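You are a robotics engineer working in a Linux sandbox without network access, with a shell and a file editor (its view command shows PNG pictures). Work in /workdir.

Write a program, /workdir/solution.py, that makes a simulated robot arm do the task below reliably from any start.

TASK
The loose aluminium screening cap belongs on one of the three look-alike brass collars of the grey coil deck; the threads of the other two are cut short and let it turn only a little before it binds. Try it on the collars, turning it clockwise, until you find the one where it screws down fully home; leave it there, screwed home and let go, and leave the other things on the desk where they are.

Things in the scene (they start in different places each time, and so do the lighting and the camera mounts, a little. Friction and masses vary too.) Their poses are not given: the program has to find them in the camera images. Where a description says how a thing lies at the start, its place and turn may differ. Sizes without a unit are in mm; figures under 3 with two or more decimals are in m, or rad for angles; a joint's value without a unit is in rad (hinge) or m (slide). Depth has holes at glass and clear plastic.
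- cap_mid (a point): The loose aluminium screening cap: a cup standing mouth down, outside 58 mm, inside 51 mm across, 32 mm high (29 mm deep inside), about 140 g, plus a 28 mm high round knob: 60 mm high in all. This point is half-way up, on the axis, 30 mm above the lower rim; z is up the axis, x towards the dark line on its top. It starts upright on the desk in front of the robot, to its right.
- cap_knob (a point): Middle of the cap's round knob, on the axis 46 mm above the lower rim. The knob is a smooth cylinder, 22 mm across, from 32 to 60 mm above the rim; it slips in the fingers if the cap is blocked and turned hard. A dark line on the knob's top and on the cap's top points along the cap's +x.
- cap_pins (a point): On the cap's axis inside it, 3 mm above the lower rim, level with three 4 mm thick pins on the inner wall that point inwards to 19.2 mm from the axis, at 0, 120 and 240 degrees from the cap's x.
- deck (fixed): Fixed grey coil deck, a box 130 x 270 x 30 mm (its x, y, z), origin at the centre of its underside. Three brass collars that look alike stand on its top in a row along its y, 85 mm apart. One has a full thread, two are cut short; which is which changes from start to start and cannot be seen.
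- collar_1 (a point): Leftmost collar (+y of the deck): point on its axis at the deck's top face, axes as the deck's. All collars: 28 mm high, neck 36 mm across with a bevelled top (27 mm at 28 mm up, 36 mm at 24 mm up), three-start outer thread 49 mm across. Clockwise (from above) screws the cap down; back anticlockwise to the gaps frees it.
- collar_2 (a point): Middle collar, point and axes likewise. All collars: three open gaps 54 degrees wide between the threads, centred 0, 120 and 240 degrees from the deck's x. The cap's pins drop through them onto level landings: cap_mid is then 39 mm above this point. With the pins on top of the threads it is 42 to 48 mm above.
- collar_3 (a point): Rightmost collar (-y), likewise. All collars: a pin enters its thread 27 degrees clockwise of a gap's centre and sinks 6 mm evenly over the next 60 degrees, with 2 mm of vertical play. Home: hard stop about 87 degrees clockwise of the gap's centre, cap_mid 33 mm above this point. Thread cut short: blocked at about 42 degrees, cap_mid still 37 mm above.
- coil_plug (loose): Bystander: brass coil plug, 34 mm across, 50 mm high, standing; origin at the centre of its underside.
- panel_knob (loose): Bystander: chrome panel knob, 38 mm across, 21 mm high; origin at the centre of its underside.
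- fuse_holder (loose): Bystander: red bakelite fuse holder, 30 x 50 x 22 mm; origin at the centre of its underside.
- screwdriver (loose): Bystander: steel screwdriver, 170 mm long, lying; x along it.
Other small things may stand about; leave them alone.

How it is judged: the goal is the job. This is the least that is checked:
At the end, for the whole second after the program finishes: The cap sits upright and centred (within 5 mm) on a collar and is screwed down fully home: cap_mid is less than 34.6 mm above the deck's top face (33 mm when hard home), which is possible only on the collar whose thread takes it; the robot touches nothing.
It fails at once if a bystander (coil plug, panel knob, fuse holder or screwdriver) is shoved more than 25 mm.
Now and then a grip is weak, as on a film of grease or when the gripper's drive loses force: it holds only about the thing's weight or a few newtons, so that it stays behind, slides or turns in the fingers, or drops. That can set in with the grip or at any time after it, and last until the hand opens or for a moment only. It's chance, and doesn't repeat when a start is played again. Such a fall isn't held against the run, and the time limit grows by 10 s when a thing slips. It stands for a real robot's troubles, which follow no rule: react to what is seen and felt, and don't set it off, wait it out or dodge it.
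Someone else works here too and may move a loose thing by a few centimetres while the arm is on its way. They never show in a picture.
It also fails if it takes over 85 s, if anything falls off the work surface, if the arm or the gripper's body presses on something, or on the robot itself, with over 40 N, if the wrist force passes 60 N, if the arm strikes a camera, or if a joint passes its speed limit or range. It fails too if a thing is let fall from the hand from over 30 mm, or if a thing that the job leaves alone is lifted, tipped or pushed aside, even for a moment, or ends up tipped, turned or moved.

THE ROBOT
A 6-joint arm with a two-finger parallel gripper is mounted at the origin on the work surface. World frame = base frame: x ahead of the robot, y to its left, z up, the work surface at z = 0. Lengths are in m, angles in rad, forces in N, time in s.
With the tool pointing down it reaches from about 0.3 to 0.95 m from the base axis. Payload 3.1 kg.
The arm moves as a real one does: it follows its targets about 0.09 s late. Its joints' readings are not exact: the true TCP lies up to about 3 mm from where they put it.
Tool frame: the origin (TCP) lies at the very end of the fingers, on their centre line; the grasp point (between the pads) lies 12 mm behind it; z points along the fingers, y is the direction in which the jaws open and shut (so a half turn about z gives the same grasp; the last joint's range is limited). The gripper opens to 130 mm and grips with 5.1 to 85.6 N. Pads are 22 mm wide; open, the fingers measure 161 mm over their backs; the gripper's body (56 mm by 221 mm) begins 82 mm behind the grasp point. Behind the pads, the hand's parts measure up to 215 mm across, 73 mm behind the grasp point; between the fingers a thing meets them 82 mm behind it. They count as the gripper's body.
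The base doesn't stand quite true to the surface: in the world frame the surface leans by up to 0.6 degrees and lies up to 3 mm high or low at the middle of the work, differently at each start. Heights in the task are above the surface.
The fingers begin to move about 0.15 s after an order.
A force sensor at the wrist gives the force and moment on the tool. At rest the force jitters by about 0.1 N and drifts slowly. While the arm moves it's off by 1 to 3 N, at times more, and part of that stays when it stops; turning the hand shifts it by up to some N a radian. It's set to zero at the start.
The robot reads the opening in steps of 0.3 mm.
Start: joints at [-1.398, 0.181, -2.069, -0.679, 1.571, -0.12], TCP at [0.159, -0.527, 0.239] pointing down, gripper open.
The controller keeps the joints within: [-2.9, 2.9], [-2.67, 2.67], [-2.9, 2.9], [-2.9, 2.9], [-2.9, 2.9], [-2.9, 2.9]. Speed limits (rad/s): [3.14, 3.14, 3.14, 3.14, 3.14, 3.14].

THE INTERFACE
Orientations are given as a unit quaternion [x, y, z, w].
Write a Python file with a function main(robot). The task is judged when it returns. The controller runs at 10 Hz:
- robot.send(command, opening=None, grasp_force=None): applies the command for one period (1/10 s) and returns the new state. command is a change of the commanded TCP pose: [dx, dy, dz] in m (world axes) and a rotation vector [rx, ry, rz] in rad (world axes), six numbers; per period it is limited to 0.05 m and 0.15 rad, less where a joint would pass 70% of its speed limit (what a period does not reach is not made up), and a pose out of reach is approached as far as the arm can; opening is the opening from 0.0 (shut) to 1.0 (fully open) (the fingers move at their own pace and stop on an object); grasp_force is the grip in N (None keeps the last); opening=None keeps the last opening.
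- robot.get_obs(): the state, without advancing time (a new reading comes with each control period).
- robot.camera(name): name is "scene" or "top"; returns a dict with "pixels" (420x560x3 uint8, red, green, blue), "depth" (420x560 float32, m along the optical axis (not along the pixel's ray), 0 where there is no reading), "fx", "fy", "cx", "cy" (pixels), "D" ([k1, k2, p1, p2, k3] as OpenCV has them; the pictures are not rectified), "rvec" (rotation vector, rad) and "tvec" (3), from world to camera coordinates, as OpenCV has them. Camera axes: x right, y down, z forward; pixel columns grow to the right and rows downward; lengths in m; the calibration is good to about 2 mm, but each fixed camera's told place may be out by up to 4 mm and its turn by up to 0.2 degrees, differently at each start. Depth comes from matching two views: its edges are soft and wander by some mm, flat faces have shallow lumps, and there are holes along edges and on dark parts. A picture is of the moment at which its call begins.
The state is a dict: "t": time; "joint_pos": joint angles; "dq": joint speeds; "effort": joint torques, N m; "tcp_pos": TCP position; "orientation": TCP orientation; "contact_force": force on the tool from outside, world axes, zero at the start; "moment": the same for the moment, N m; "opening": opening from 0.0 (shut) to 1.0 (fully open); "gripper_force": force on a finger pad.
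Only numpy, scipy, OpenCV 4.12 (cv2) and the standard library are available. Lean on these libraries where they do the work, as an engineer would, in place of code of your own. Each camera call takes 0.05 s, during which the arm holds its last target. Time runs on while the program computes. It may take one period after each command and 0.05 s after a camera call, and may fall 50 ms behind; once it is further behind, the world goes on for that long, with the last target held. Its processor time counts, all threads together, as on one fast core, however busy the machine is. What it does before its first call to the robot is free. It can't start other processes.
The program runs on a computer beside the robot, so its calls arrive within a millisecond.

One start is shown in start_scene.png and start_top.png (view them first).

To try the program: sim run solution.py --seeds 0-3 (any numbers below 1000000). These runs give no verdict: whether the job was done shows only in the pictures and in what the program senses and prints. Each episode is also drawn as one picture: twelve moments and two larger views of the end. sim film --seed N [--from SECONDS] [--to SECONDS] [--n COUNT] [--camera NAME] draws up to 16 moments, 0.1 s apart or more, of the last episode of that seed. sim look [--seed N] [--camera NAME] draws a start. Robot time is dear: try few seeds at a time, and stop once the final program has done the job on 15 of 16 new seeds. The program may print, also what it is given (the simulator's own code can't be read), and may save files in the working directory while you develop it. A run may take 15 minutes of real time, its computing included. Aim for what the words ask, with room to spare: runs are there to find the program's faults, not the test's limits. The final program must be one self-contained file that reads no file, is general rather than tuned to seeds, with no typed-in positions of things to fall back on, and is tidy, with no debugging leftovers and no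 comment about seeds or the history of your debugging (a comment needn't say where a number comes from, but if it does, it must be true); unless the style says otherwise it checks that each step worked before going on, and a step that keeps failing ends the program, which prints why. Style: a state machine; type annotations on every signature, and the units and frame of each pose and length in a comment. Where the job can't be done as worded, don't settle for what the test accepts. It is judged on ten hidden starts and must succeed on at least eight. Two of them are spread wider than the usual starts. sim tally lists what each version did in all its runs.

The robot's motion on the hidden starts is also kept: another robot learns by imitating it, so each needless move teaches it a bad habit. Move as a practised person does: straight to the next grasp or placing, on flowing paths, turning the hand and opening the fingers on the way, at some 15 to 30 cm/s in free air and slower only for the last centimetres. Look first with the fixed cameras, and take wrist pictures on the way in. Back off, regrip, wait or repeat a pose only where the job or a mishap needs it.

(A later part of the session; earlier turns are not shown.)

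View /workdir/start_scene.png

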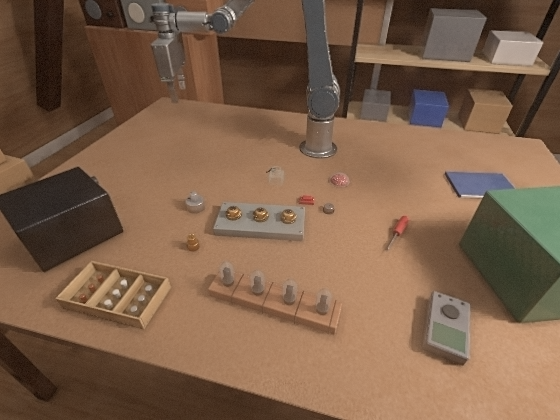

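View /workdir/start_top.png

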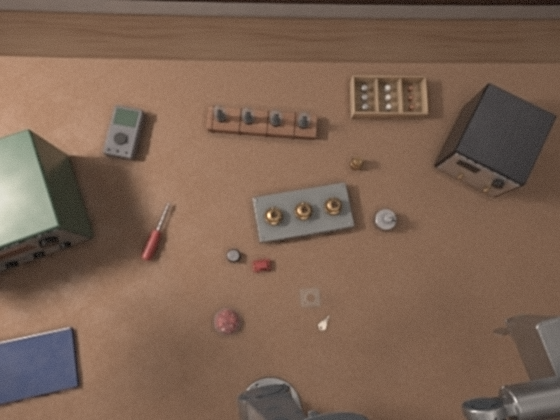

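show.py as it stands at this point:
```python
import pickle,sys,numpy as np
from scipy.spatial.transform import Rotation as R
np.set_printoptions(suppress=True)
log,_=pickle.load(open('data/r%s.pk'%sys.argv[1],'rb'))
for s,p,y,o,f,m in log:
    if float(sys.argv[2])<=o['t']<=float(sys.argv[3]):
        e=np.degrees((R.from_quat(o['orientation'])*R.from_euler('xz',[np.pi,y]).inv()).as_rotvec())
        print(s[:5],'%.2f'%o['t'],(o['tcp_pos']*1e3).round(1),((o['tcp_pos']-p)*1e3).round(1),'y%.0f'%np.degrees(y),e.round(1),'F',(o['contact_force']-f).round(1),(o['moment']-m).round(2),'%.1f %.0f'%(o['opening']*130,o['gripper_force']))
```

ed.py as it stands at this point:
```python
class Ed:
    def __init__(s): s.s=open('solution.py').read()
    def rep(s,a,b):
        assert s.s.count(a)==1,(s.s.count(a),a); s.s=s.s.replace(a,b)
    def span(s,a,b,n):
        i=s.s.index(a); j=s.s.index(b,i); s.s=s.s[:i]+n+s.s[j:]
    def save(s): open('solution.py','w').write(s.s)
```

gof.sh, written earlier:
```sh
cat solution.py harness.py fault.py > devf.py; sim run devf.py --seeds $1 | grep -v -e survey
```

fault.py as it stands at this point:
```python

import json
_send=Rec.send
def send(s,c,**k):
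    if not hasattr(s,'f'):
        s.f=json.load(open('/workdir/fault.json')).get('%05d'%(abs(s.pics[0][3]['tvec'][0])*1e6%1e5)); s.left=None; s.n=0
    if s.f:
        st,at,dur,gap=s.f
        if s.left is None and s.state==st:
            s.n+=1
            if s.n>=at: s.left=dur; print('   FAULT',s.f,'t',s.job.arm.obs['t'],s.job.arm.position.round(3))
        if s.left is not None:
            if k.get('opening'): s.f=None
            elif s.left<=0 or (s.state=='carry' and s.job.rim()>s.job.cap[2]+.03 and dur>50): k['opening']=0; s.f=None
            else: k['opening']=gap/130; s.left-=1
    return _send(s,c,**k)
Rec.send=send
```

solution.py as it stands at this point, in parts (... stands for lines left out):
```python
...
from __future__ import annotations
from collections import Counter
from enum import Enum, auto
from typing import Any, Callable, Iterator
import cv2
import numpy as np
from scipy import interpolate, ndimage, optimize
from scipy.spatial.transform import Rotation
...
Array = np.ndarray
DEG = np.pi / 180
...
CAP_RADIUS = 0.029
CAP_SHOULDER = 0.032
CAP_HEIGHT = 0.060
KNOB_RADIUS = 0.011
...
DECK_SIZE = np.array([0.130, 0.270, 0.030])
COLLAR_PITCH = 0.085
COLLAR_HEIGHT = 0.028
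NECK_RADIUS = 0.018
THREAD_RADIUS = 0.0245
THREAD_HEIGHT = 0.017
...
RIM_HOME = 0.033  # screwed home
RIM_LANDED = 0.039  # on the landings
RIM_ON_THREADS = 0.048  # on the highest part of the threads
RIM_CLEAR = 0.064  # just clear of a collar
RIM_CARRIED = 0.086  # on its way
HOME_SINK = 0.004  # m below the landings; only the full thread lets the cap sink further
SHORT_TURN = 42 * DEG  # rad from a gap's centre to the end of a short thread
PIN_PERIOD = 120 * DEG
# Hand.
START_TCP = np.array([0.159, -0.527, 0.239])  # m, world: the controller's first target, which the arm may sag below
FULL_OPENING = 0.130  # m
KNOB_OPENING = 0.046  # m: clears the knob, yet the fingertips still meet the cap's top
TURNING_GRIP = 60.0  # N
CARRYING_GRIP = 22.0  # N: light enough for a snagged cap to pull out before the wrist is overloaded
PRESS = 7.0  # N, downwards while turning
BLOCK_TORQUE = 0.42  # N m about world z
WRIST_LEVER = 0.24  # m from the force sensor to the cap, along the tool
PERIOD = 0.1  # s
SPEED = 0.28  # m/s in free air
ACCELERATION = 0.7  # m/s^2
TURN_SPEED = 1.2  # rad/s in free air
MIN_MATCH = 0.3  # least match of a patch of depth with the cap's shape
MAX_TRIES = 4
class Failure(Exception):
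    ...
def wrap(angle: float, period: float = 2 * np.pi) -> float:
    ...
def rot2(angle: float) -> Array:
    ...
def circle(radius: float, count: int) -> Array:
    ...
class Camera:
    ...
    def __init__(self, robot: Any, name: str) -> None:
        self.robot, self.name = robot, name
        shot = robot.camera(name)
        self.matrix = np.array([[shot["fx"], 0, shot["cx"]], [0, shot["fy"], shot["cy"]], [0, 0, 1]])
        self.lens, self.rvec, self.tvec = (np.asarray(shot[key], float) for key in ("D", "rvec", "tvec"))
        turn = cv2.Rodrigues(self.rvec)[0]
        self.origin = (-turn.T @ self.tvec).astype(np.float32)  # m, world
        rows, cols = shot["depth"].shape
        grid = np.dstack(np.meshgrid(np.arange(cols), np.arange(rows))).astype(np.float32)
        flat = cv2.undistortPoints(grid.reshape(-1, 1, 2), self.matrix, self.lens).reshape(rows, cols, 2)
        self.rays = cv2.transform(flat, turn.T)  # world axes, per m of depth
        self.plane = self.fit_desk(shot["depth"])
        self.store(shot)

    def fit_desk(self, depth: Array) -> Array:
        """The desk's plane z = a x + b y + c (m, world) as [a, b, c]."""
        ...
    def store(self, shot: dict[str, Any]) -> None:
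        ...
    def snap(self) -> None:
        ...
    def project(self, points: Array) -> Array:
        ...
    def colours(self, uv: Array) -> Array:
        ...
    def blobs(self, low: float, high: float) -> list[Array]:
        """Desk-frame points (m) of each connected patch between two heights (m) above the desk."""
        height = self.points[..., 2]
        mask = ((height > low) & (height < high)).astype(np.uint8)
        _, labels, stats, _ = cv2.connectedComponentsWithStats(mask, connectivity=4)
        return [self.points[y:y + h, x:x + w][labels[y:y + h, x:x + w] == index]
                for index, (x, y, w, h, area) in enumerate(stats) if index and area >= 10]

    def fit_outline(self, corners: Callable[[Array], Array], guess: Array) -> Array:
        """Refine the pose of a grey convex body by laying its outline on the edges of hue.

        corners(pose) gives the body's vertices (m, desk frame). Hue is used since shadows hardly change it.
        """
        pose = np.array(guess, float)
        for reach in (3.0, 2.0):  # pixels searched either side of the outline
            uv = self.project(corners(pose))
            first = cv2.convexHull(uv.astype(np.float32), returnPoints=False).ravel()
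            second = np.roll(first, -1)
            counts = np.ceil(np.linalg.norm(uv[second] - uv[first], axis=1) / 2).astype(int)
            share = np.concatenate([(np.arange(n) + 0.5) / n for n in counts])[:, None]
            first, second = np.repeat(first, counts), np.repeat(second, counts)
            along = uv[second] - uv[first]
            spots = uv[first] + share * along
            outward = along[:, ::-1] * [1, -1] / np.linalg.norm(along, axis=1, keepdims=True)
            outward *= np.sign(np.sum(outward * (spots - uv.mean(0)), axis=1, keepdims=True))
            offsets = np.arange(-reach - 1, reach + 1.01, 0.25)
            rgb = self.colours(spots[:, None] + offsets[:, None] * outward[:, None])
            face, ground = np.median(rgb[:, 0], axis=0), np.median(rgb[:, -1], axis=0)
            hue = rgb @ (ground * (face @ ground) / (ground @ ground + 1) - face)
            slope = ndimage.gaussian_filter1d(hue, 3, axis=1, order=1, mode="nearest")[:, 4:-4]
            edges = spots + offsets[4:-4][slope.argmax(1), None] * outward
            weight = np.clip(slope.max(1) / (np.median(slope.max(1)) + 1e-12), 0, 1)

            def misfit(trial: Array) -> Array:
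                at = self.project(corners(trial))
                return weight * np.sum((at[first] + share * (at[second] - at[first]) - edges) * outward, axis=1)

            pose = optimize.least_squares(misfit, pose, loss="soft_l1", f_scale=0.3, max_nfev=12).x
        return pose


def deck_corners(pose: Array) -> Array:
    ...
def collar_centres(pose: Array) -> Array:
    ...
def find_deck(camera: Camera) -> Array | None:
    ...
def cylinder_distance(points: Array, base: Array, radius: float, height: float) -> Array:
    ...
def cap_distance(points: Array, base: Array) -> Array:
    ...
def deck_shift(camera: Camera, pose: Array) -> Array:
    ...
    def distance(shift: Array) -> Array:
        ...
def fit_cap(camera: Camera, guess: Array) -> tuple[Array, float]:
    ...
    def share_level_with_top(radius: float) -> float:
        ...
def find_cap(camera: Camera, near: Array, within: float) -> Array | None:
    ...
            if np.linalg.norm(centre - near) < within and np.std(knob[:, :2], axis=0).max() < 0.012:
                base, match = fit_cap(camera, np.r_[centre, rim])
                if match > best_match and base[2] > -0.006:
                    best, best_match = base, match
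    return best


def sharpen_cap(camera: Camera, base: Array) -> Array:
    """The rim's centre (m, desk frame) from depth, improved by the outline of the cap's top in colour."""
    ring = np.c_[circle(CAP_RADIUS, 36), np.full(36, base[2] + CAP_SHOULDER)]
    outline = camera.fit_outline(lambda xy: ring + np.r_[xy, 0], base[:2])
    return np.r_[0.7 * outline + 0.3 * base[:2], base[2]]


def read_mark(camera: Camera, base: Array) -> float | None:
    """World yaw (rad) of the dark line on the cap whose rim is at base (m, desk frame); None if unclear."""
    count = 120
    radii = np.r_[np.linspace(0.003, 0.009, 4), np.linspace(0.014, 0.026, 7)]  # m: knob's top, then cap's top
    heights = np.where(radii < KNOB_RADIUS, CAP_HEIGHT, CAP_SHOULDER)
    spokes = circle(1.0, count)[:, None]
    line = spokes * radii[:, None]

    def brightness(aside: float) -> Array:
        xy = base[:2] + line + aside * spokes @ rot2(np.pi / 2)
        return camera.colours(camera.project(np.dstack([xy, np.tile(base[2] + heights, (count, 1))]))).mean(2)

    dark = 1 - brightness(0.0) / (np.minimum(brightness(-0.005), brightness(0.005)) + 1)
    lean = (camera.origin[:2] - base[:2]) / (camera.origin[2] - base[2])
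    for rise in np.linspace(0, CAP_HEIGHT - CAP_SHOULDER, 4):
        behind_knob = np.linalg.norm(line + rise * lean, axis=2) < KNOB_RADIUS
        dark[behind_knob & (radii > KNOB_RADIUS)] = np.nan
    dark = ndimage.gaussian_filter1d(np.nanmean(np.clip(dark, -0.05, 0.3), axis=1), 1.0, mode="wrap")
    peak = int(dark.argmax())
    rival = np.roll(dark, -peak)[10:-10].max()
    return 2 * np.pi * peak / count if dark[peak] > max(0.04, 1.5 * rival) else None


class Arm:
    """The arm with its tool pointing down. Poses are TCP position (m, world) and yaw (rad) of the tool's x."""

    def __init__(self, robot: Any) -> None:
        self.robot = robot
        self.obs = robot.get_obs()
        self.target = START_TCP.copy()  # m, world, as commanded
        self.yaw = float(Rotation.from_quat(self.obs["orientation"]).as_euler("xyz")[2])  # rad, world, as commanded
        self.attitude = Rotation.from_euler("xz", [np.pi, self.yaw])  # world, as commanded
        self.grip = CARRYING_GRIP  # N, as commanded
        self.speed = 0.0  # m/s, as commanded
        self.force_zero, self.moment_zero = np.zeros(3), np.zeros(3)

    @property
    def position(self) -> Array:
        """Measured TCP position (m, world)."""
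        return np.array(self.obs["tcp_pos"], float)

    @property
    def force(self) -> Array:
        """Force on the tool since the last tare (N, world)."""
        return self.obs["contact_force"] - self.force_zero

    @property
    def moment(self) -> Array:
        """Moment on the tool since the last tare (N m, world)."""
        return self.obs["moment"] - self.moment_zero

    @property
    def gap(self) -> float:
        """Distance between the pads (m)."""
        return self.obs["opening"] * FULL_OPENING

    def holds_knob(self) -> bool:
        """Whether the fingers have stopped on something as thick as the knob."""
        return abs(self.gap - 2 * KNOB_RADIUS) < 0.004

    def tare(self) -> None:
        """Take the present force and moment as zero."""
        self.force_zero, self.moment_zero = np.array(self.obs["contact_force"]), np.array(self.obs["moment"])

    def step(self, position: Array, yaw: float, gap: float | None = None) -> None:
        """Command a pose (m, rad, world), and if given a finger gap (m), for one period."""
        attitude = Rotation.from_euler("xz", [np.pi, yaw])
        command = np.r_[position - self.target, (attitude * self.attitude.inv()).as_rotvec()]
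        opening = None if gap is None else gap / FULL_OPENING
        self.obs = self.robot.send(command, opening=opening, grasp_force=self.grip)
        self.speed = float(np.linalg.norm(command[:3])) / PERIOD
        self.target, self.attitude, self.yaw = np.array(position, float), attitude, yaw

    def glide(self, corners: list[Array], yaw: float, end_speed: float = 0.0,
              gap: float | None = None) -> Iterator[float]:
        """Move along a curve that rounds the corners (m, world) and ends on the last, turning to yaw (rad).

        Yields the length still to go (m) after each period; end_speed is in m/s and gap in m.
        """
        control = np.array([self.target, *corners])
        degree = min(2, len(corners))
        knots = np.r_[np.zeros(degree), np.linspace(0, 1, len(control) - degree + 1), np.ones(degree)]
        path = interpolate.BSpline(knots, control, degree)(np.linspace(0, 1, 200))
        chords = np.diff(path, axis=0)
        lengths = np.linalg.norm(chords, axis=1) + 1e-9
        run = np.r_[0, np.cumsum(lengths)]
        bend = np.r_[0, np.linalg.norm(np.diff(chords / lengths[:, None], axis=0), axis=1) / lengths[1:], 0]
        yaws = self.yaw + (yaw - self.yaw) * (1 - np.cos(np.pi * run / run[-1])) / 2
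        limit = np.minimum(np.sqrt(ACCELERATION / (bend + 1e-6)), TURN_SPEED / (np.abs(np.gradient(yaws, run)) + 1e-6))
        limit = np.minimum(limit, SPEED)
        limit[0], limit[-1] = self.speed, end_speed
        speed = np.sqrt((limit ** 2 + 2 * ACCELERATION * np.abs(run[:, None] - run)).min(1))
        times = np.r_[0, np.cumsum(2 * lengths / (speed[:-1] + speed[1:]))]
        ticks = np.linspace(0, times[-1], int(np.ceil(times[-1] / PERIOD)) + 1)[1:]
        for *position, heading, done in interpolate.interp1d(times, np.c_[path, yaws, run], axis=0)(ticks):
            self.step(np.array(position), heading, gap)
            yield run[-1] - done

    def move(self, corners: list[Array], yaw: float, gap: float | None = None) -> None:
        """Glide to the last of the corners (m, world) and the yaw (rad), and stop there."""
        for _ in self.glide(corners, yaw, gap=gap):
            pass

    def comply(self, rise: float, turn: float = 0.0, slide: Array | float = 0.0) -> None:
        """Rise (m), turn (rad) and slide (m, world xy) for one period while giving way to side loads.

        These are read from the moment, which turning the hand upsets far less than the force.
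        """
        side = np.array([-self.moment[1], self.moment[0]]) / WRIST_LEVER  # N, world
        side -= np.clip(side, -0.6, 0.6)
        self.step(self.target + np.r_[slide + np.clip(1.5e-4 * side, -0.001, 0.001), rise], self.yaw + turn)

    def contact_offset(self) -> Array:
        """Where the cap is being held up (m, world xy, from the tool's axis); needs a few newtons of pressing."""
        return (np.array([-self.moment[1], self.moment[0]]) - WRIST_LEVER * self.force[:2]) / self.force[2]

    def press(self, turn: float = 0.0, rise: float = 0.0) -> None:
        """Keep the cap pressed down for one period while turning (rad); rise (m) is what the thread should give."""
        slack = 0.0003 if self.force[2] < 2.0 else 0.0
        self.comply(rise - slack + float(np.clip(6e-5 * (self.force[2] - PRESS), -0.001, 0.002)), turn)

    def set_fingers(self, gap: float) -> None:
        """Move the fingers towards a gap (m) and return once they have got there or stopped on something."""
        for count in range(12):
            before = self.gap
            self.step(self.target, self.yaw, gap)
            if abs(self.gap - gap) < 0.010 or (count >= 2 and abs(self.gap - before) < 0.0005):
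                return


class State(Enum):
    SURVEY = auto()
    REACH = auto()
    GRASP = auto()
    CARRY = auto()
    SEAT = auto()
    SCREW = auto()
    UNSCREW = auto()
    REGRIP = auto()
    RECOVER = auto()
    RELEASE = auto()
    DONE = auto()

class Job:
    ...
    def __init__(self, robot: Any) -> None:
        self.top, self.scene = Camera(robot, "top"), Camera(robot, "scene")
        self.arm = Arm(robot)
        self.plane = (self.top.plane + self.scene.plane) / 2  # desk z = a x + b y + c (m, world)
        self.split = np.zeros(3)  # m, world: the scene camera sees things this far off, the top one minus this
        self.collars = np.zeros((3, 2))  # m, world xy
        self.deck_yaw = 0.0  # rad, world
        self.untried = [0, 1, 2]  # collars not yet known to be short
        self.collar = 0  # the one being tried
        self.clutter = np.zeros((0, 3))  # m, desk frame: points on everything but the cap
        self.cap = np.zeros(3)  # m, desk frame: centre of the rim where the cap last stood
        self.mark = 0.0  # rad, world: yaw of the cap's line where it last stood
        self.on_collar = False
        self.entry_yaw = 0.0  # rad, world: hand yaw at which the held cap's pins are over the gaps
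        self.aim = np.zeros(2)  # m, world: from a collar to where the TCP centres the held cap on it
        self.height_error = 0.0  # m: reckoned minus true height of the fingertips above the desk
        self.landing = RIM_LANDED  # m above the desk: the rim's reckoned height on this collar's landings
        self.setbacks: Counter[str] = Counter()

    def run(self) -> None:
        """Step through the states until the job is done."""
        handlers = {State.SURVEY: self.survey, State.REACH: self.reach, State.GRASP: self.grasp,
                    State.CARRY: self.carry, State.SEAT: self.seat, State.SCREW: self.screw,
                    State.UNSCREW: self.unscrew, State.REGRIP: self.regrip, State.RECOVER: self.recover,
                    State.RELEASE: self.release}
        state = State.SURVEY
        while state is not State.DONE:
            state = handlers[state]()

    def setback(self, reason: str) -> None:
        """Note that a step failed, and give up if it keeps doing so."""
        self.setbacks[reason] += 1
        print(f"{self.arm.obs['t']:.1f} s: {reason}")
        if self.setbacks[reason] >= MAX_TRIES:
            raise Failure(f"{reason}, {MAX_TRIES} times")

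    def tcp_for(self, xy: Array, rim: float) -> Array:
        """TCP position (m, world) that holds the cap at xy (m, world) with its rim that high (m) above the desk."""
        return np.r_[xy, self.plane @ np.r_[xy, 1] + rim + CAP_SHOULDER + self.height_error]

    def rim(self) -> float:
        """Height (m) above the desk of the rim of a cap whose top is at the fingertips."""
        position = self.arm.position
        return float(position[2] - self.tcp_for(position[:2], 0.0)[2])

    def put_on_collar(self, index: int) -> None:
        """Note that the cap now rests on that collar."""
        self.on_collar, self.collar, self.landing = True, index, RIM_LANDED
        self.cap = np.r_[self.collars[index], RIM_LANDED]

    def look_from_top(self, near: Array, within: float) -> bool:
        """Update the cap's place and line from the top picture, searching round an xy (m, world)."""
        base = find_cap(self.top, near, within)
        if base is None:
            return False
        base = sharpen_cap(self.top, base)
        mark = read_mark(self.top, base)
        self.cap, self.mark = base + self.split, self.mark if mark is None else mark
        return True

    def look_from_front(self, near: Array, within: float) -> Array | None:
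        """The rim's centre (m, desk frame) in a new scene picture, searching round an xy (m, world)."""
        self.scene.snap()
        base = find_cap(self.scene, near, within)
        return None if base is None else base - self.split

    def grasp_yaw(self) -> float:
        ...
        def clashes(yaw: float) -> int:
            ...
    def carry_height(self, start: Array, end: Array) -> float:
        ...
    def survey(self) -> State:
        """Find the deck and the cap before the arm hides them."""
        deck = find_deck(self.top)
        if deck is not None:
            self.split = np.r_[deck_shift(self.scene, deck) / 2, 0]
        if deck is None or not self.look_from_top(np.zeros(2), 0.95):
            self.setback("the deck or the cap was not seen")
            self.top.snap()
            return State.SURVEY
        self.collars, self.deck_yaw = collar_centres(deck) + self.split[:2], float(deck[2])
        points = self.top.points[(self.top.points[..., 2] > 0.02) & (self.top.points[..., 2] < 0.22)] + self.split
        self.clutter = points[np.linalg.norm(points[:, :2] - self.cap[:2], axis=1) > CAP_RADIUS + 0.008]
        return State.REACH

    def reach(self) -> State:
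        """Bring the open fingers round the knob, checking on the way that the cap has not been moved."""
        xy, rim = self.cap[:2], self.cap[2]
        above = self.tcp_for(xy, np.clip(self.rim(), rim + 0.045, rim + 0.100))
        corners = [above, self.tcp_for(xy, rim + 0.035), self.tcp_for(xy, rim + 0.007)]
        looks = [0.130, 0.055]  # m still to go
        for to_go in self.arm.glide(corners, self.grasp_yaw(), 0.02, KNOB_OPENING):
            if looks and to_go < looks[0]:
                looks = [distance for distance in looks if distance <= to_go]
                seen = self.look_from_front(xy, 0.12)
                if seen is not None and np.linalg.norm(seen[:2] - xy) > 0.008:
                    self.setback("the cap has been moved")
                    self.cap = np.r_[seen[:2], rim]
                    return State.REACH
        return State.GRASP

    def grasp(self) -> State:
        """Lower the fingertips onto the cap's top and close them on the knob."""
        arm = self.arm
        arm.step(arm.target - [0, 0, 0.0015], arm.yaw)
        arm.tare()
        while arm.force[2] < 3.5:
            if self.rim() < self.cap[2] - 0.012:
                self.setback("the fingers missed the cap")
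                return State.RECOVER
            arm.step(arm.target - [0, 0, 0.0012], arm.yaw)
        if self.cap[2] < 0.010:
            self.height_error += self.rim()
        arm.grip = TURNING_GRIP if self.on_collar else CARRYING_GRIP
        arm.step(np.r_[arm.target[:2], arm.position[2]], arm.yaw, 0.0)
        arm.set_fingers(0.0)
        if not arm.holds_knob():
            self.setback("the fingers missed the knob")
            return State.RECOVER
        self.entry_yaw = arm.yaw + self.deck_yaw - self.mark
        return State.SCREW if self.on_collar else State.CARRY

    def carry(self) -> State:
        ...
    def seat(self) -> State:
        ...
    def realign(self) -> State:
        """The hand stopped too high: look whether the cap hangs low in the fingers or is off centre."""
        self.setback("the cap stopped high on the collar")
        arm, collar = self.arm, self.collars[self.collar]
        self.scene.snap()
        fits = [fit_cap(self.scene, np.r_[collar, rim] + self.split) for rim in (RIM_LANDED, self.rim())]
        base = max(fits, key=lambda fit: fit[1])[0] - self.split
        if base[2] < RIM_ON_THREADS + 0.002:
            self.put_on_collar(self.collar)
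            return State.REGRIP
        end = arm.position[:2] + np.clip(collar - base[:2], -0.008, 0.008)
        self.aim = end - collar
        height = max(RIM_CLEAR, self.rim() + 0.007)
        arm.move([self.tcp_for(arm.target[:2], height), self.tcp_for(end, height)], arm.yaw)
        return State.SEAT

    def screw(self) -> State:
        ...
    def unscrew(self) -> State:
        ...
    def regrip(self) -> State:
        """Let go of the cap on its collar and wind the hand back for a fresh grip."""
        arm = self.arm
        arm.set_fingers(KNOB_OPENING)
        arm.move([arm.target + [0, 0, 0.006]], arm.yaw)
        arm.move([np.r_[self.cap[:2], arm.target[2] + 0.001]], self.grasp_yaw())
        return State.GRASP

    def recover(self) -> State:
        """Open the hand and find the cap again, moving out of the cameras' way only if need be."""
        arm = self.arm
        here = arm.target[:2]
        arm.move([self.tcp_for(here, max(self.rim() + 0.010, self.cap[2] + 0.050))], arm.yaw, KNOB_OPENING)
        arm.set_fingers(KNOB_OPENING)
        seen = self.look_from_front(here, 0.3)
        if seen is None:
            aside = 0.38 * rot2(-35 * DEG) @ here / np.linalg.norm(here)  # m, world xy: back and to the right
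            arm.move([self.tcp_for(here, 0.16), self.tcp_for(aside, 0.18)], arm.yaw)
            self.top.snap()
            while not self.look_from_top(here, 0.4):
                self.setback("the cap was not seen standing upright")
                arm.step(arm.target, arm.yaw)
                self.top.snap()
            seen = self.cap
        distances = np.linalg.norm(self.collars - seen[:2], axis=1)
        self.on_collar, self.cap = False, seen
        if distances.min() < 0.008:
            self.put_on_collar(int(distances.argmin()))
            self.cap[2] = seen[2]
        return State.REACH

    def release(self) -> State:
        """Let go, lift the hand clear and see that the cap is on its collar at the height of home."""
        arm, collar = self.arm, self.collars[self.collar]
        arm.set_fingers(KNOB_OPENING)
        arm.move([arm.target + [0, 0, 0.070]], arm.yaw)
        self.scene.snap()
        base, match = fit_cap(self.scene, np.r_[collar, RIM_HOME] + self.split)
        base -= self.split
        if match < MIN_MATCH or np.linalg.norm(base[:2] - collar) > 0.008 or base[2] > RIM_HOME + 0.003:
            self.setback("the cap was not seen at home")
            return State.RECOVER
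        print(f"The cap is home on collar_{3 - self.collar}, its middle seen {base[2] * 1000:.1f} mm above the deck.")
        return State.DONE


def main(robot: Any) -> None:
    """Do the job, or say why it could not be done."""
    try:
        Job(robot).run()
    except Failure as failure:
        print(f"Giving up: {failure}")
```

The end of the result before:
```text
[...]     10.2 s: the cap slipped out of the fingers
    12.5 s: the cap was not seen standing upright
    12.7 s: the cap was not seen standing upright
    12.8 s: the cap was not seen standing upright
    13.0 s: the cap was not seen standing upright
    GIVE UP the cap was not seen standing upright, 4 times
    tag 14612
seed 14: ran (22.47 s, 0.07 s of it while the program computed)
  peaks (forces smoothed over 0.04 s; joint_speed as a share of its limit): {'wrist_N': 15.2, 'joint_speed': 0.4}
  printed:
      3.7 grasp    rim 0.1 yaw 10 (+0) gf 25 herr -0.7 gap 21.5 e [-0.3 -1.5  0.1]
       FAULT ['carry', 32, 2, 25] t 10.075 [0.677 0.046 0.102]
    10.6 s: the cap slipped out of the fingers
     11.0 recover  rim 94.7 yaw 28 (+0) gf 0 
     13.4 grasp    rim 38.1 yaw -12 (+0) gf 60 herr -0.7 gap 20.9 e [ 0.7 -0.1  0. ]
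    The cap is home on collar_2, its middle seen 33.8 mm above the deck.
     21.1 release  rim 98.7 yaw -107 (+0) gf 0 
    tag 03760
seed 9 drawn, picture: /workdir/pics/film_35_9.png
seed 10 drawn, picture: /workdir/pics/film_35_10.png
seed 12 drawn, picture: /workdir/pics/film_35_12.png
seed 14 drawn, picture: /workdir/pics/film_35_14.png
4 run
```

```bash
cd /workdir; python show.py 21384 7.4 9.2; python show.py 21384 15.0 16.5; cat > t5.py <<'E'
import pickle,sys
from solution import *
class R:
    def camera(s,n): return s.c
ims=[]
for tag in sys.argv[1:]:
    _,P=pickle.load(open(f'data/r{tag}.pk','rb')); r=R(); C={}
    for n,st,o,c in P:
        r.c=c
        if n in C: C[n].snap()
        else:
            C[n]=Camera(r,n)
            if n=='top': d=find_deck(C[n])
        if st=='recover':
            q=np.round(C[n].project(np.r_[d[:2],.04])-[65,45]).astype(int)
            ims.append(cv2.resize(c['pixels'][q[1]:q[1]+90,q[0]:q[0]+130,::-1],None,fx=4,fy=4,interpolation=cv2.INTER_CUBIC))
ims=(ims+[ims[0]*0]*6)[:6]
cv2.imwrite('a.png',np.vstack([np.hstack(ims[:3]),np.hstack(ims[3:])]))
E
python t5.py 21384 14612
```

View /workdir/a.png

```text
screw 7.47 [594.2 -85.   72.3] [ 1.  -1.2 -0.7] y45 [-0.1 -0.2  3.9] F [-0.9 -0.6  9.3] [0.06 0.03 0.07] 20.9 61
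screw 7.58 [594.  -84.3  72. ] [ 0.9 -0.4 -1. ] y40 [ 0.1 -0.2  3.9] F [ 1.2 -1.5  3.4] [-0.12 -0.66  0.03] 20.9 61
screw 7.67 [593.9 -84.3  71.9] [ 0.4 -0.5 -0.9] y35 [ 0.1 -0.2  3.9] F [ 2.8 -1.7  0.8] [-0.18 -0.81  0.06] 20.9 60
screw 7.78 [594.2 -84.6  72.1] [ 0.3 -0.7 -0.1] y30 [ 0.  -0.2  4. ] F [ 9.  -3.5 -1.3] [-0.59 -2.38  0.68] 20.9 63
screw 7.88 [594.4 -84.6  72.1] [-0.5 -0.5  0.8] y34 [-0.2 -0.2 -1.8] F [ 3.9 -4.5  4.4] [-0.89 -1.39  0.85] 20.9 63
unscr 7.97 [594.3 -84.3  71.3] [-1.4  0.3 -0.7] y41 [-0.1 -0.1 -4.9] F [-0.8 -1.6  3.2] [-0.04 -0.33  0.03] 20.9 61
unscr 8.07 [594.7 -84.2  71.4] [-1.2  0.4 -1.2] y48 [ 0.1 -0.1 -5.8] F [-0.8 -0.6  6.1] [ 0.05  0.   -0.01] 21.2 45
unscr 8.18 [594.7 -84.2  71.4] [-1.1  0.4 -2. ] y55 [ 0.1 -0.1 -5.9] F [-0.7 -0.2  6.7] [ 0.02 -0.07 -0.01] 21.2 44
unscr 8.28 [594.8 -84.2  71.3] [-1.   0.4 -2. ] y62 [ 0.1 -0.  -5.9] F [-0.4 -0.6  7. ] [-0.01 -0.1  -0.03] 21.2 44
unscr 8.38 [594.8 -84.3  71.4] [-1.   0.2 -2. ] y69 [ 0.1 -0.  -5.9] F [ 0.1 -0.2  7.6] [ 0.01 -0.05 -0.07] 20.9 61
unscr 8.47 [595.2 -84.4  72. ] [-0.6  0.2 -1.4] y76 [ 0.1 -0.1 -5.9] F [-1.3  0.1 12.8] [ 0.14  0.36 -0.13] 20.9 62
unscr 8.57 [595.1 -84.1  72.4] [-0.6  0.5 -3. ] y76 [ 0.1 -0.1 -1.3] F [ 1.  -0.4  6.5] [-0.04 -0.19  0.01] 20.9 62
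unscr 8.68 [594.  -84.6  73. ] [-1.7 -0.  -4.4] y76 [-0.   0.2 -0.3] F [ 2.7 -0.7  0.7] [-0.12 -0.5   0.03] 20.9 61
unscr 8.78 [593.9 -84.8  75. ] [-2.  -0.2 -4.4] y76 [ 0.1  0.2 -0.2] F [ 4.3 -1.3 -5.5] [-0.21 -0.97  0.03] 20.9 61
unscr 8.88 [593.6 -85.   75.5] [-2.8 -0.3 -5.9] y76 [0.1 0.4 0.1] F [ 14.5  -4.8 -23.1] [-0.88 -3.51  0.11] 20.9 61
unscr 8.97 [594.1 -84.9  75.2] [-2.4 -0.3  3.2] y76 [0.1 0.4 0.1] F [-2.   0.2  0.1] [0.06 0.19 0.  ] 20.9 62
regri 9.07 [595.8 -84.9  72.5] [-0.7 -0.3  0.5] y76 [-0.1  0.1  0.2] F [-2.1  0.1  4.9] [0.16 0.57 0.01] 20.9 62
regri 9.18 [596.7 -84.8  72.8] [ 0.2 -0.2  0.8] y76 [-0.1 -0.1  0.2] F [ 0.4 -0.4  2.9] [ 0.03 -0.06  0.01] 27.4 0
reach 15.03 [607.5  -2.6 127.8] [ 0.6  2.9 -0.5] y15 [0.  0.  0.2] F [ 1.5  0.4 -0.1] [0.04 0.01 0.03] 45.9 0
reach 15.18 [606.9  -7.1 128.1] [2.5 6.4 0.9] y13 [ 0.  -0.   1.5] F [1.6 0.8 0.7] [ 0.08 -0.03  0.01] 45.9 0
reach 15.32 [604.  -17.8 126.6] [2.1 3.8 3. ] y8 [-0.2 -0.   3.1] F [ 0.9 -0.2 -0.1] [-0.   -0.03  0.02] 46.1 0
reach 15.43 [602.6 -23.9 124.2] [ 1.3 -0.5  5.8] y5 [-0.2 -0.2  2.9] F [1.2 0.1 1.1] [ 0.01 -0.01  0.02] 46.1 0
reach 15.53 [602.2 -26.1 118.4] [ 0.9 -2.7  8.9] y-1 [-0.3 -0.2  4.4] F [ 1.1 -0.1  0.7] [-0.01 -0.    0.02] 46.1 0
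reach 15.62 [602.1 -26.3 109.2] [ 0.8 -2.9 10.6] y-7 [-0.3 -0.2  5. ] F [ 0.6 -0.4  1. ] [-0.01 -0.01  0.02] 46.1 0
reach 15.72 [601.9 -26.   98.4] [ 0.6 -2.6 10.1] y-10 [-0.3 -0.1  2.9] F [0.  0.1 0.8] [ 0.01 -0.    0.  ] 46.1 0
reach 15.82 [605.8 -28.4  94.1] [ 4.5 -4.9 10.5] y-11 [-0.6 -0.8  0.6] F [ 1.6  2.2 13.7] [-0.72  0.07  0.01] 46.1 7
grasp 15.93 [606.5 -31.4  91.2] [ 5.2 -7.9  9.1] y-11 [-1.  -1.   0.2] F [ -1.8 -11.1  22.1] [-2.96  0.67  0.03] 46.1 11
grasp 16.02 [607.3 -32.5  90.6] [ 6.  -9.1  9.6] y-11 [-1.1 -1.2  0. ] F [-1.  -1.6  2.6] [-0.4   0.21 -0.03] 46.1 12
grasp 16.12 [608.1 -33.2  90.3] [ 6.8 -9.8 10.5] y-11 [-1.2 -1.3 -0. ] F [-1.6 -1.9  4. ] [-0.56  0.33 -0.01] 46.1 13
grasp 16.23 [606.4 -33.   90.4] [ 5.  -9.6  0.1] y-11 [-1.1 -1.  -0.1] F [ 1.3 -1.  -5.8] [ 0.06 -0.27  0.03] 46.1 10
grasp 16.32 [603.8 -31.3  93.1] [ 2.4 -7.9  2.8] y-11 [-0.8 -0.6 -0. ] F [ 1.6  2.8 -7.9] [ 0.89 -0.52  0.04] 39.7 7
grasp 16.43 [606.5 -31.9  97. ] [ 5.2 -8.5  6.7] y-11 [-0.9 -1.1 -0.1] F [-0.7  5.6  7.5] [ 1.47  0.34 -0.04] 13.9 13
```

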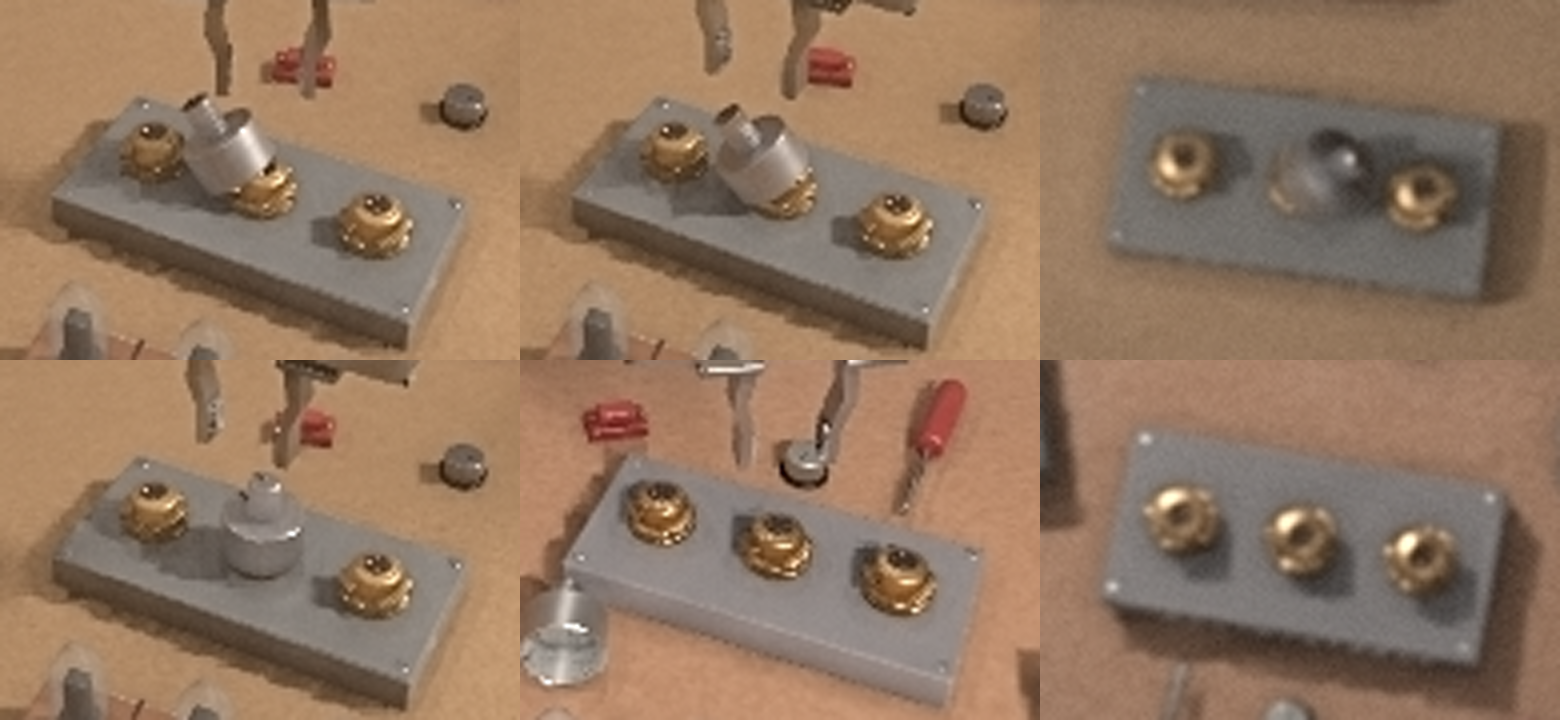

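```bash
cd /workdir; python - <<'E'
from ed import Ed
e=Ed()
e.rep("CARRYING_GRIP = 22.0","CARRYING_GRIP = 18.0")
e.rep("        self.store(shot)\n\n","        self.store(shot)\n        self.first_heights = self.points[..., 2]  # m above the desk, in the first picture\n\n")
e.rep("    def fit_outline(",'''    def newcomers(self) -> Array:
        """Mask of the pixels where something low now stands that was not in the first picture."""
        height = self.points[..., 2]
        return ndimage.binary_opening((height > np.maximum(self.first_heights, 0) + 0.008) & (height < 0.125),
                                      np.ones((5, 5)))

    def fit_outline(''')
e.rep("def sharpen_cap(",'''def fit_fallen_cap(points: Array) -> tuple[Array, Array] | None:
    """Rim centre (m, desk frame) and unit axis of a cap lying any way, from points (m, desk frame) on it."""

    def axis_of(pose: Array) -> Array:
        return Rotation.from_rotvec([pose[3], pose[4], 0]).apply([0, 0, 1])

    def distance(pose: Array) -> Array:
        up = (points - pose[:3]) @ axis_of(pose)
        radial = np.sqrt(np.maximum(np.sum((points - pose[:3]) ** 2, axis=1) - up ** 2, 0))
        return np.maximum(cap_distance(np.c_[radial, np.zeros_like(up), up], np.zeros(3)), -up)

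    fits = []
    for tilt in np.r_[circle(30 * DEG, 6), circle(90 * DEG, 8)]:
        guess = np.r_[points.mean(0) - [0, 0, 0.012], tilt]
        guess[:3] -= 0.022 * axis_of(guess)
        fits.append(optimize.least_squares(distance, guess, loss="soft_l1", f_scale=0.002,
                                           x_scale=[0.01, 0.01, 0.01, 0.3, 0.3], max_nfev=15))
    best = min(fits, key=lambda fit: fit.cost)
    return (best.x[:3], axis_of(best.x)) if np.mean(np.abs(best.fun) < 0.004) > 0.7 else None


def sharpen_cap(''')
# arm lean
e.rep('''"""The arm with its tool pointing down. Poses are TCP position (m, world) and yaw (rad) of the tool's x."""''','''"""The arm. A pose is the TCP's position (m, world), the yaw of the tool's x (rad, world) and a lean.

    The lean (rad) is about the jaws' axis, the wrist going towards the yaw's direction; at zero the tool points down.
    """''')
e.rep('''        self.attitude = Rotation.from_euler("xz", [np.pi, self.yaw])''','''        self.lean = 0.0  # rad, as commanded
        self.attitude = Rotation.from_euler("xz", [np.pi, self.yaw])''')
e.span("    def step(","        command = np.r_",'''    def step(self, position: Array, yaw: float, gap: float | None = None) -> None:
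        """Command a position (m, world) and yaw (rad) at the present lean, and if given a gap (m), for one period."""
        attitude = Rotation.from_euler("xyz", [np.pi, self.lean, yaw])
''')
e.rep("              gap: float | None = None) -> Iterator[float]:","              gap: float | None = None, lean: float = 0.0) -> Iterator[float]:")
e.rep("end_speed is in m/s and gap in m.","end_speed is in m/s, gap in m and lean in rad.")
e.span("        yaws = self.yaw +","        limit[0], limit[-1]",'''        swing = np.array([yaw - self.yaw, lean - self.lean])
        eased = (1 - np.cos(np.pi * run / run[-1])) / 2
        angles = [self.yaw, self.lean] + np.outer(eased, swing)
        turning = np.linalg.norm(swing * [1, 2]) * np.gradient(eased, run)  # rad/m; leaning also swings the wrist
        limit = np.minimum(np.minimum(np.sqrt(ACCELERATION / (bend + 1e-6)), TURN_SPEED / (turning + 1e-6)), SPEED)
''')
e.span("        for *position, heading, done","    def comply(",'''        samples = interpolate.interp1d(times, np.c_[path, angles, run], axis=0)(ticks)
        for *position, heading, self.lean, done in samples:
            self.step(np.array(position), heading, gap)
            yield run[-1] - done

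    def move(self, corners: list[Array], yaw: float, gap: float | None = None, lean: float = 0.0) -> None:
        """Glide to the last of the corners (m, world), the yaw and the lean (rad), and stop there; gap is in m."""
        for _ in self.glide(corners, yaw, gap=gap, lean=lean):
            pass

    def touch_down(self, travel: float) -> bool:
        """Sink slowly until something bears on the tool; False if nothing does within the travel (m)."""
        floor = self.target[2] - travel
        self.step(self.target - [0, 0, 0.0015], self.yaw)
        self.tare()
        while self.force[2] < 3.5:
            if self.target[2] < floor:
                return False
            self.step(self.target - [0, 0, 0.0012], self.yaw)
        return True

''')
e.span("        arm.step(arm.target - [0, 0, 0.0015], arm.yaw)","        if self.cap[2] < 0.010",'''        if not arm.touch_down(max(self.rim() - self.cap[2], 0.0) + 0.012):
            self.setback("the fingers missed the cap")
            return State.RECOVER
''')
e.rep('''        if self.cap[2] < 0.010:
            self.height_error += self.rim()
''','')
e.rep('''        self.entry_yaw = arm.yaw + self.deck_yaw''','''        if self.cap[2] < 0.010:
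            self.height_error += self.rim()
            self.stand = self.cap[:2]
        self.entry_yaw = arm.yaw + self.deck_yaw''')
e.rep("        self.mark = 0.0 ","        self.stand = np.zeros(2)  # m, world xy: the free spot of desk from which the cap was taken\n        self.mark = 0.0 ")
e.rep("        for to_go in self.arm.glide(corners, self.grasp_yaw(), 0.02, KNOB_OPENING):\n",'''        self.arm.tare()
        for to_go in self.arm.glide(corners, self.grasp_yaw(), 0.02, KNOB_OPENING):
            if self.arm.force[2] > 12.0:
                self.setback("the fingers met something on the way in")
                return State.RECOVER
''')
e.rep("    RECOVER = auto()\n","    RECOVER = auto()\n    SEARCH = auto()\n    STAND_UP = auto()\n")
e.rep("State.RELEASE: self.release}","State.SEARCH: self.search, State.STAND_UP: self.stand_up, State.RELEASE: self.release}")
e.rep("        self.mark = 0.0 ","        self.axis = np.array([0.0, 0.0, 1.0])  # world: unit axis of the cap where it fell\n        self.mark = 0.0 ")
e.span("    def look_from_top(","    def look_from_front(",'''    def note_standing(self, base: Array) -> bool:
        """Take the rim's centre (m, desk frame) as the cap's place, if the cap can stand upright there."""
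        distances = np.linalg.norm(self.collars - base[:2], axis=1)
        self.on_collar, self.cap, self.aim = False, base, np.zeros(2)
        if distances.min() < 0.008:
            self.put_on_collar(int(distances.argmin()))
            self.cap[2] = base[2]
        return self.on_collar or base[2] < DECK_SIZE[2] + 0.004

    def update_mark(self, camera: Camera, base: Array) -> None:
        """Read the line of the cap whose rim this camera sees at base (m, desk frame); keep the old if unclear."""
        mark = read_mark(camera, base)
        if mark is not None:
            self.mark = mark

''')
e.span("        deck = find_deck(self.top)","        self.collars, self.deck_yaw =",'''        deck, base = find_deck(self.top), find_cap(self.top, np.zeros(2), 0.95)
        if deck is None or base is None:
            self.setback("the deck or the cap was not seen")
            self.top.snap()
            return State.SURVEY
        self.split = np.r_[deck_shift(self.scene, deck) / 2, 0]
        base = sharpen_cap(self.top, base)
        self.cap = base + self.split
        self.update_mark(self.top, base)
''')
e.span("    def recover(","    def release(",'''    def recover(self) -> State:
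        """Open the hand clear of the cap and look for it from the front."""
        arm = self.arm
        here = arm.target[:2]
        arm.move([self.tcp_for(here, max(self.rim() + 0.010, self.cap[2] + 0.050))], arm.yaw, KNOB_OPENING)
        arm.set_fingers(KNOB_OPENING)
        stood, seen = self.cap, self.look_from_front(here, 0.3)
        if seen is None or not self.note_standing(seen):
            return State.SEARCH
        if np.linalg.norm(seen[:2] - stood[:2]) > 0.008:
            self.update_mark(self.scene, seen + self.split)
        return State.REACH

    def search(self) -> State:
        """Draw the arm back and find how the fallen cap lies, from what is new in both cameras' pictures."""
        arm = self.arm
        bearing = min(np.arctan2(y, x) for x, y in (self.stand, *self.collars))
        aside = self.tcp_for(rot2(bearing - 25 * DEG) @ [0.42, 0.0], 0.18)
        if np.linalg.norm(aside - arm.target) > 0.01:
            arm.move([self.tcp_for(arm.target[:2], 0.18), aside], arm.yaw)
        self.top.snap()
        earlier = self.top.newcomers()
        for _ in range(3):
            arm.step(arm.target, arm.yaw)
        self.top.snap()
        self.scene.snap()
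        labels, count = ndimage.label(self.top.newcomers())
        pose = None
        if count:
            patch = labels == 1 + np.bincount(labels.ravel())[1:].argmax()
            if earlier[patch].mean() < 0.9:
                self.setback("the cap is still rolling", tries=20)
                return State.SEARCH
            above, front = self.top.points[patch] + self.split, self.scene.points[self.scene.newcomers()] - self.split
            pose = fit_fallen_cap(np.r_[above, front[np.linalg.norm(front - above.mean(0), axis=1) < 0.055]])
        if pose is None:
            self.setback("the cap was not found")
            return State.SEARCH
        base, self.axis = pose
        if self.axis[2] > np.cos(12 * DEG) and self.note_standing(base):
            self.update_mark(self.top, sharpen_cap(self.top, base - self.split))
            return State.REACH
        self.on_collar, self.cap = False, base
        return State.STAND_UP

    def stand_up(self) -> State:
        """Stand a tipped cap back on the desk: the hand leans half its tilt one way, then half the other way."""
        self.setback("the cap has tipped")
        arm = self.arm
        bearing = np.arctan2(self.cap[1], self.cap[0])
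        yaw = bearing + wrap(np.arctan2(self.axis[1], self.axis[0]) - bearing, np.pi)
        ahead = rot2(yaw)[:, 0]
        lean = np.arctan2(self.axis[:2] @ ahead, self.axis[2]) / 2
        if abs(lean) > 55 * DEG:
            raise Failure("the cap lies on its knob, which the fingers cannot reach")
        hold, depth = 0.052, 0.008  # m: where the knob is held above the rim, and the fingertips beyond that
        back = np.r_[np.sin(lean) * ahead, np.cos(lean)]  # world, from the fingertips towards the wrist
        knob = self.cap + hold * self.axis
        take = self.tcp_for(knob[:2], knob[2] - CAP_SHOULDER) - depth * back
        arm.move([take + 0.13 * back, take + 0.05 * back, take], yaw, KNOB_OPENING, lean)
        arm.grip = TURNING_GRIP
        arm.set_fingers(0.0)
        if arm.holds_knob():
            back *= [-1, -1, 1]
            put = self.tcp_for(self.stand, hold - CAP_SHOULDER + 0.010) - depth * back
            height = self.tcp_for(self.stand, self.carry_height(take[:2], self.stand) + 0.04)[2]
            arm.move([np.r_[take[:2], height - 0.02], np.r_[take[:2], height], np.r_[put[:2], height],
                      np.r_[put[:2], height - 0.02], put], yaw, lean=-lean)
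            arm.touch_down(0.022)
        arm.set_fingers(KNOB_OPENING)
        arm.move([arm.target + 0.04 * back, arm.target + 0.04 * back + [0, 0, 0.04]], yaw, lean=arm.lean)
        return State.RECOVER

''')
e.span("        state = State.SURVEY\n","    def tcp_for(",'''        state = State.SURVEY
        try:
            while state is not State.DONE:
                state = handlers[state]()
        except Failure as failure:
            print(f"Giving up: {failure}.")
            if self.on_collar and self.arm.holds_knob():
                self.let_go()

    def setback(self, reason: str, tries: int = MAX_TRIES) -> None:
        """Note that a step failed, and give up once it has done so that many times."""
        self.setbacks[reason] += 1
        print(f"{self.arm.obs['t']:.1f} s: {reason}")
        if self.setbacks[reason] >= tries:
            raise Failure(f"{reason}, {tries} times")

    def let_go(self) -> None:
        """Open the fingers and lift them clear of the cap."""
        self.arm.set_fingers(KNOB_OPENING)
        self.arm.move([self.arm.target + [0, 0, 0.070]], self.arm.yaw)

''')
e.rep('''        arm, collar = self.arm, self.collars[self.collar]
        arm.set_fingers(KNOB_OPENING)
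        arm.move([arm.target + [0, 0, 0.070]], arm.yaw)
''','''        collar = self.collars[self.collar]
        self.let_go()
''')
i=e.s.index("    try:\n        Job(robot).run()"); e.s=e.s[:i]+"    Job(robot).run()\n"
e.save()
E
cat > t6.py <<'E'
import pickle,sys,time
from solution import *
class R:
    def camera(s,n): return s.c[n]
    def get_obs(s): return log[0][3]
for tag in sys.argv[1:]:
    log,P=pickle.load(open(f'data/r{tag}.pk','rb')); r=R(); r.c={p[0]:p[3] for p in P[:2]}
    j=Job(r); j.survey()
    for n,st,o,c in P[2:]:
        r.c[n]=c
        if n=='top':
            j.top.snap(); j.scene.snap(); l,k=ndimage.label(j.top.newcomers()); print(np.bincount(l.ravel())[1:])
            if not k: continue
            a=j.top.points[l==1+np.bincount(l.ravel())[1:].argmax()]+j.split; f=j.scene.points[j.scene.newcomers()]-j.split
            t=time.time(); print(a.mean(0),fit_fallen_cap(np.r_[a,f[np.linalg.norm(f-a.mean(0),axis=1)<.055]]),time.time()-t)
E
python t6.py 21384 14612
python - <<'E'
s=open('/workdir/fault.py').read()
s=s.replace("            if s.n>=at:","            if (s.n>=at if at>0 else len(s.job.untried)==2 and np.linalg.norm(s.job.arm.target[:2]-s.job.collars[0])>-at/1000):")
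open('/workdir/fault.py','w').write(s)
E
echo '{"17257":["carry",-8,2,25],"21384":["carry",-15,2,25],"14612":["carry",28,2,25],"03760":["carry",-35,2,25]}' > fault.json; sh gof.sh 9,10,12,14 | grep -v -e unscrew -e ' screw'
```

```text
[387]
[ 0.60611817 -0.01946769  0.07376661] (array([ 0.60716468, -0.00730571,  0.04496215]), array([ 0.0874196 , -0.60125645,  0.79425971])) 0.11377596855163574
[ 62 234]
[ 0.67895316 -0.05330036  0.04150465] (array([ 0.67544241, -0.04088306,  0.03435472]), array([ 0.6800158 , -0.62455518, -0.38406944])) 0.0810079574584961
[295]
[ 0.68144828 -0.0564639   0.03738614] (array([ 0.69935848, -0.06365912,  0.03664892]), array([-0.67984725,  0.50087051, -0.5356645 ])) 0.0861659049987793
[338  71]
[ 0.68488758 -0.05655839  0.03605545] (array([ 0.70096599, -0.06390818,  0.03557372]), array([-0.70925972,  0.46089559, -0.53340969])) 0.08985424041748047
[323]
[ 0.68504908 -0.05471631  0.03710125] (array([ 0.70154673, -0.06245019,  0.0359054 ]), array([-0.71918018,  0.43950535, -0.53815882])) 0.09004855155944824
seed 9: ran (15.13 s, 0.23 s of it while the program computed)
  peaks (forces smoothed over 0.04 s; joint_speed as a share of its limit): {'wrist_N': 12.84, 'joint_speed': 0.48}; upsets: ['cap was moved 22 mm at 1.5 s']
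  printed:
    1.7 s: the cap has been moved
      3.4 grasp    rim 0.0 yaw 2 (+0) gf 21 herr 0.9 gap 21.5 e [ 1.2 -0.1  0.1]
      6.3 seat     rim 39.0 yaw -38 (+0) gf 63 c0 off [0.1 0.7] Fz -2..11
       FAULT ['carry', -8, 2, 25] t 8.925 [ 0.551 -0.192  0.118]
    9.4 s: the cap slipped out of the fingers
      9.8 recover  rim 93.5 yaw -42 (+0) gf 0 
    12.2 s: the cap is still rolling
     12.2 search   rim 180.1 yaw -42 (+0) gf 0 
    12.7 s: the cap is still rolling
     12.7 search   rim 179.8 yaw -42 (+0) gf 0 
    13.1 s: the cap is still rolling
     13.1 search   rim 179.5 yaw -42 (+0) gf 0 
     13.6 search   rim 179.5 yaw -42 (+0) gf 0 
    13.6 s: the cap has tipped
    Giving up: the cap lies on its knob, which the fingers cannot reach.
    tag 17257
seed 10: ran (32.87 s, 0.23 s of it while the program computed)
  peaks (forces smoothed over 0.04 s; joint_speed as a share of its limit): {'wrist_N': 13.18, 'joint_speed': 0.46}
  printed:
      4.0 grasp    rim 0.0 yaw 1 (+0) gf 21 herr 2.5 gap 21.5 e [ 0.6 -0.6  0.1]
      6.9 seat     rim 38.7 yaw 75 (+0) gf 60 c0 off [ 0.7 -0.4] Fz -2..6
       FAULT ['carry', -15, 2, 25] t 9.475 [ 0.599 -0.066  0.119]
    10.0 s: the cap slipped out of the fingers
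     10.4 recover  rim 87.7 yaw 76 (+0) gf 0 
    12.9 s: the cap is still rolling
     12.9 search   rim 180.2 yaw 76 (+0) gf 0 
     13.3 search   rim 179.8 yaw 76 (+0) gf 0 
    13.3 s: the cap has tipped
     22.1 stand_up rim 78.7 yaw -43 (-119) gf 0 
     23.6 recover  rim 87.7 yaw -43 (+0) gf 0 
     25.7 grasp    rim 0.0 yaw 1 (+0) gf 23 herr 2.4 gap 21.5 e [ 0.6 -1.1  0.2]
     28.7 seat     rim 38.5 yaw 15 (+0) gf 61 c1 off [-0.1 -0. ] Fz -2..4
    The cap is home on collar_2, its middle seen 32.3 mm above the deck.
     31.5 release  rim 97.4 yaw -66 (+0) gf 0 
    tag 21384
seed 12: stopped at 16.80 s: the arm or the gripper's body pressed on something with over 40 N (arm forearm on table_c0) (16.8 s, 0.23 s of it while the program computed)
  peaks (forces smoothed over 0.04 s; joint_speed as a share of its limit): {'wrist_N': 56.11, 'joint_speed': 0.7}
  printed:
      3.7 grasp    rim 0.0 yaw 1 (+0) gf 19 herr 2.4 gap 21.5 e [0.7 0.1 0. ]
      7.0 seat     rim 38.7 yaw 25 (+0) gf 60 c0 off [0.1 0.4] Fz -1..4
       FAULT ['carry', 28, 2, 25] t 9.7667 [0.597 0.082 0.121]
    10.3 s: the cap slipped out of the fingers
     10.7 recover  rim 87.8 yaw 21 (+0) gf 0 
     13.7 search   rim 179.5 yaw 21 (+0) gf 0 
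    13.7 s: the cap has tipped
    tag 14612
seed 14: ran (18.22 s, 0.07 s of it while the program computed)
  peaks (forces smoothed over 0.04 s; joint_speed as a share of its limit): {'wrist_N': 12.98, 'joint_speed': 0.4}
  printed:
      3.7 grasp    rim 0.0 yaw 10 (+0) gf 21 herr -0.6 gap 21.5 e [-0.3 -1.5  0.1]
      7.8 seat     rim 37.9 yaw 27 (+0) gf 62 c0 off [ 2.  -0.3] Fz -2..14
       FAULT ['carry', -35, 2, 25] t 10.475 [0.672 0.08  0.121]
    11.0 s: the cap slipped out of the fingers
     11.5 recover  rim 88.0 yaw 28 (+0) gf 0 
     13.7 grasp    rim 37.8 yaw -20 (+0) gf 61 herr -0.6 gap 20.9 e [ 1.  -0.1  0. ]
    The cap is home on collar_2, its middle seen 33.3 mm above the deck.
     16.9 release  rim 98.3 yaw -121 (+0) gf 0 
    tag 03760
seed 9 drawn, picture: /workdir/pics/film_39_9.png
seed 10 drawn, picture: /workdir/pics/film_39_10.png
seed 12 drawn, picture: /workdir/pics/film_39_12.png
seed 14 drawn, picture: /workdir/pics/film_39_14.png
4 run
```

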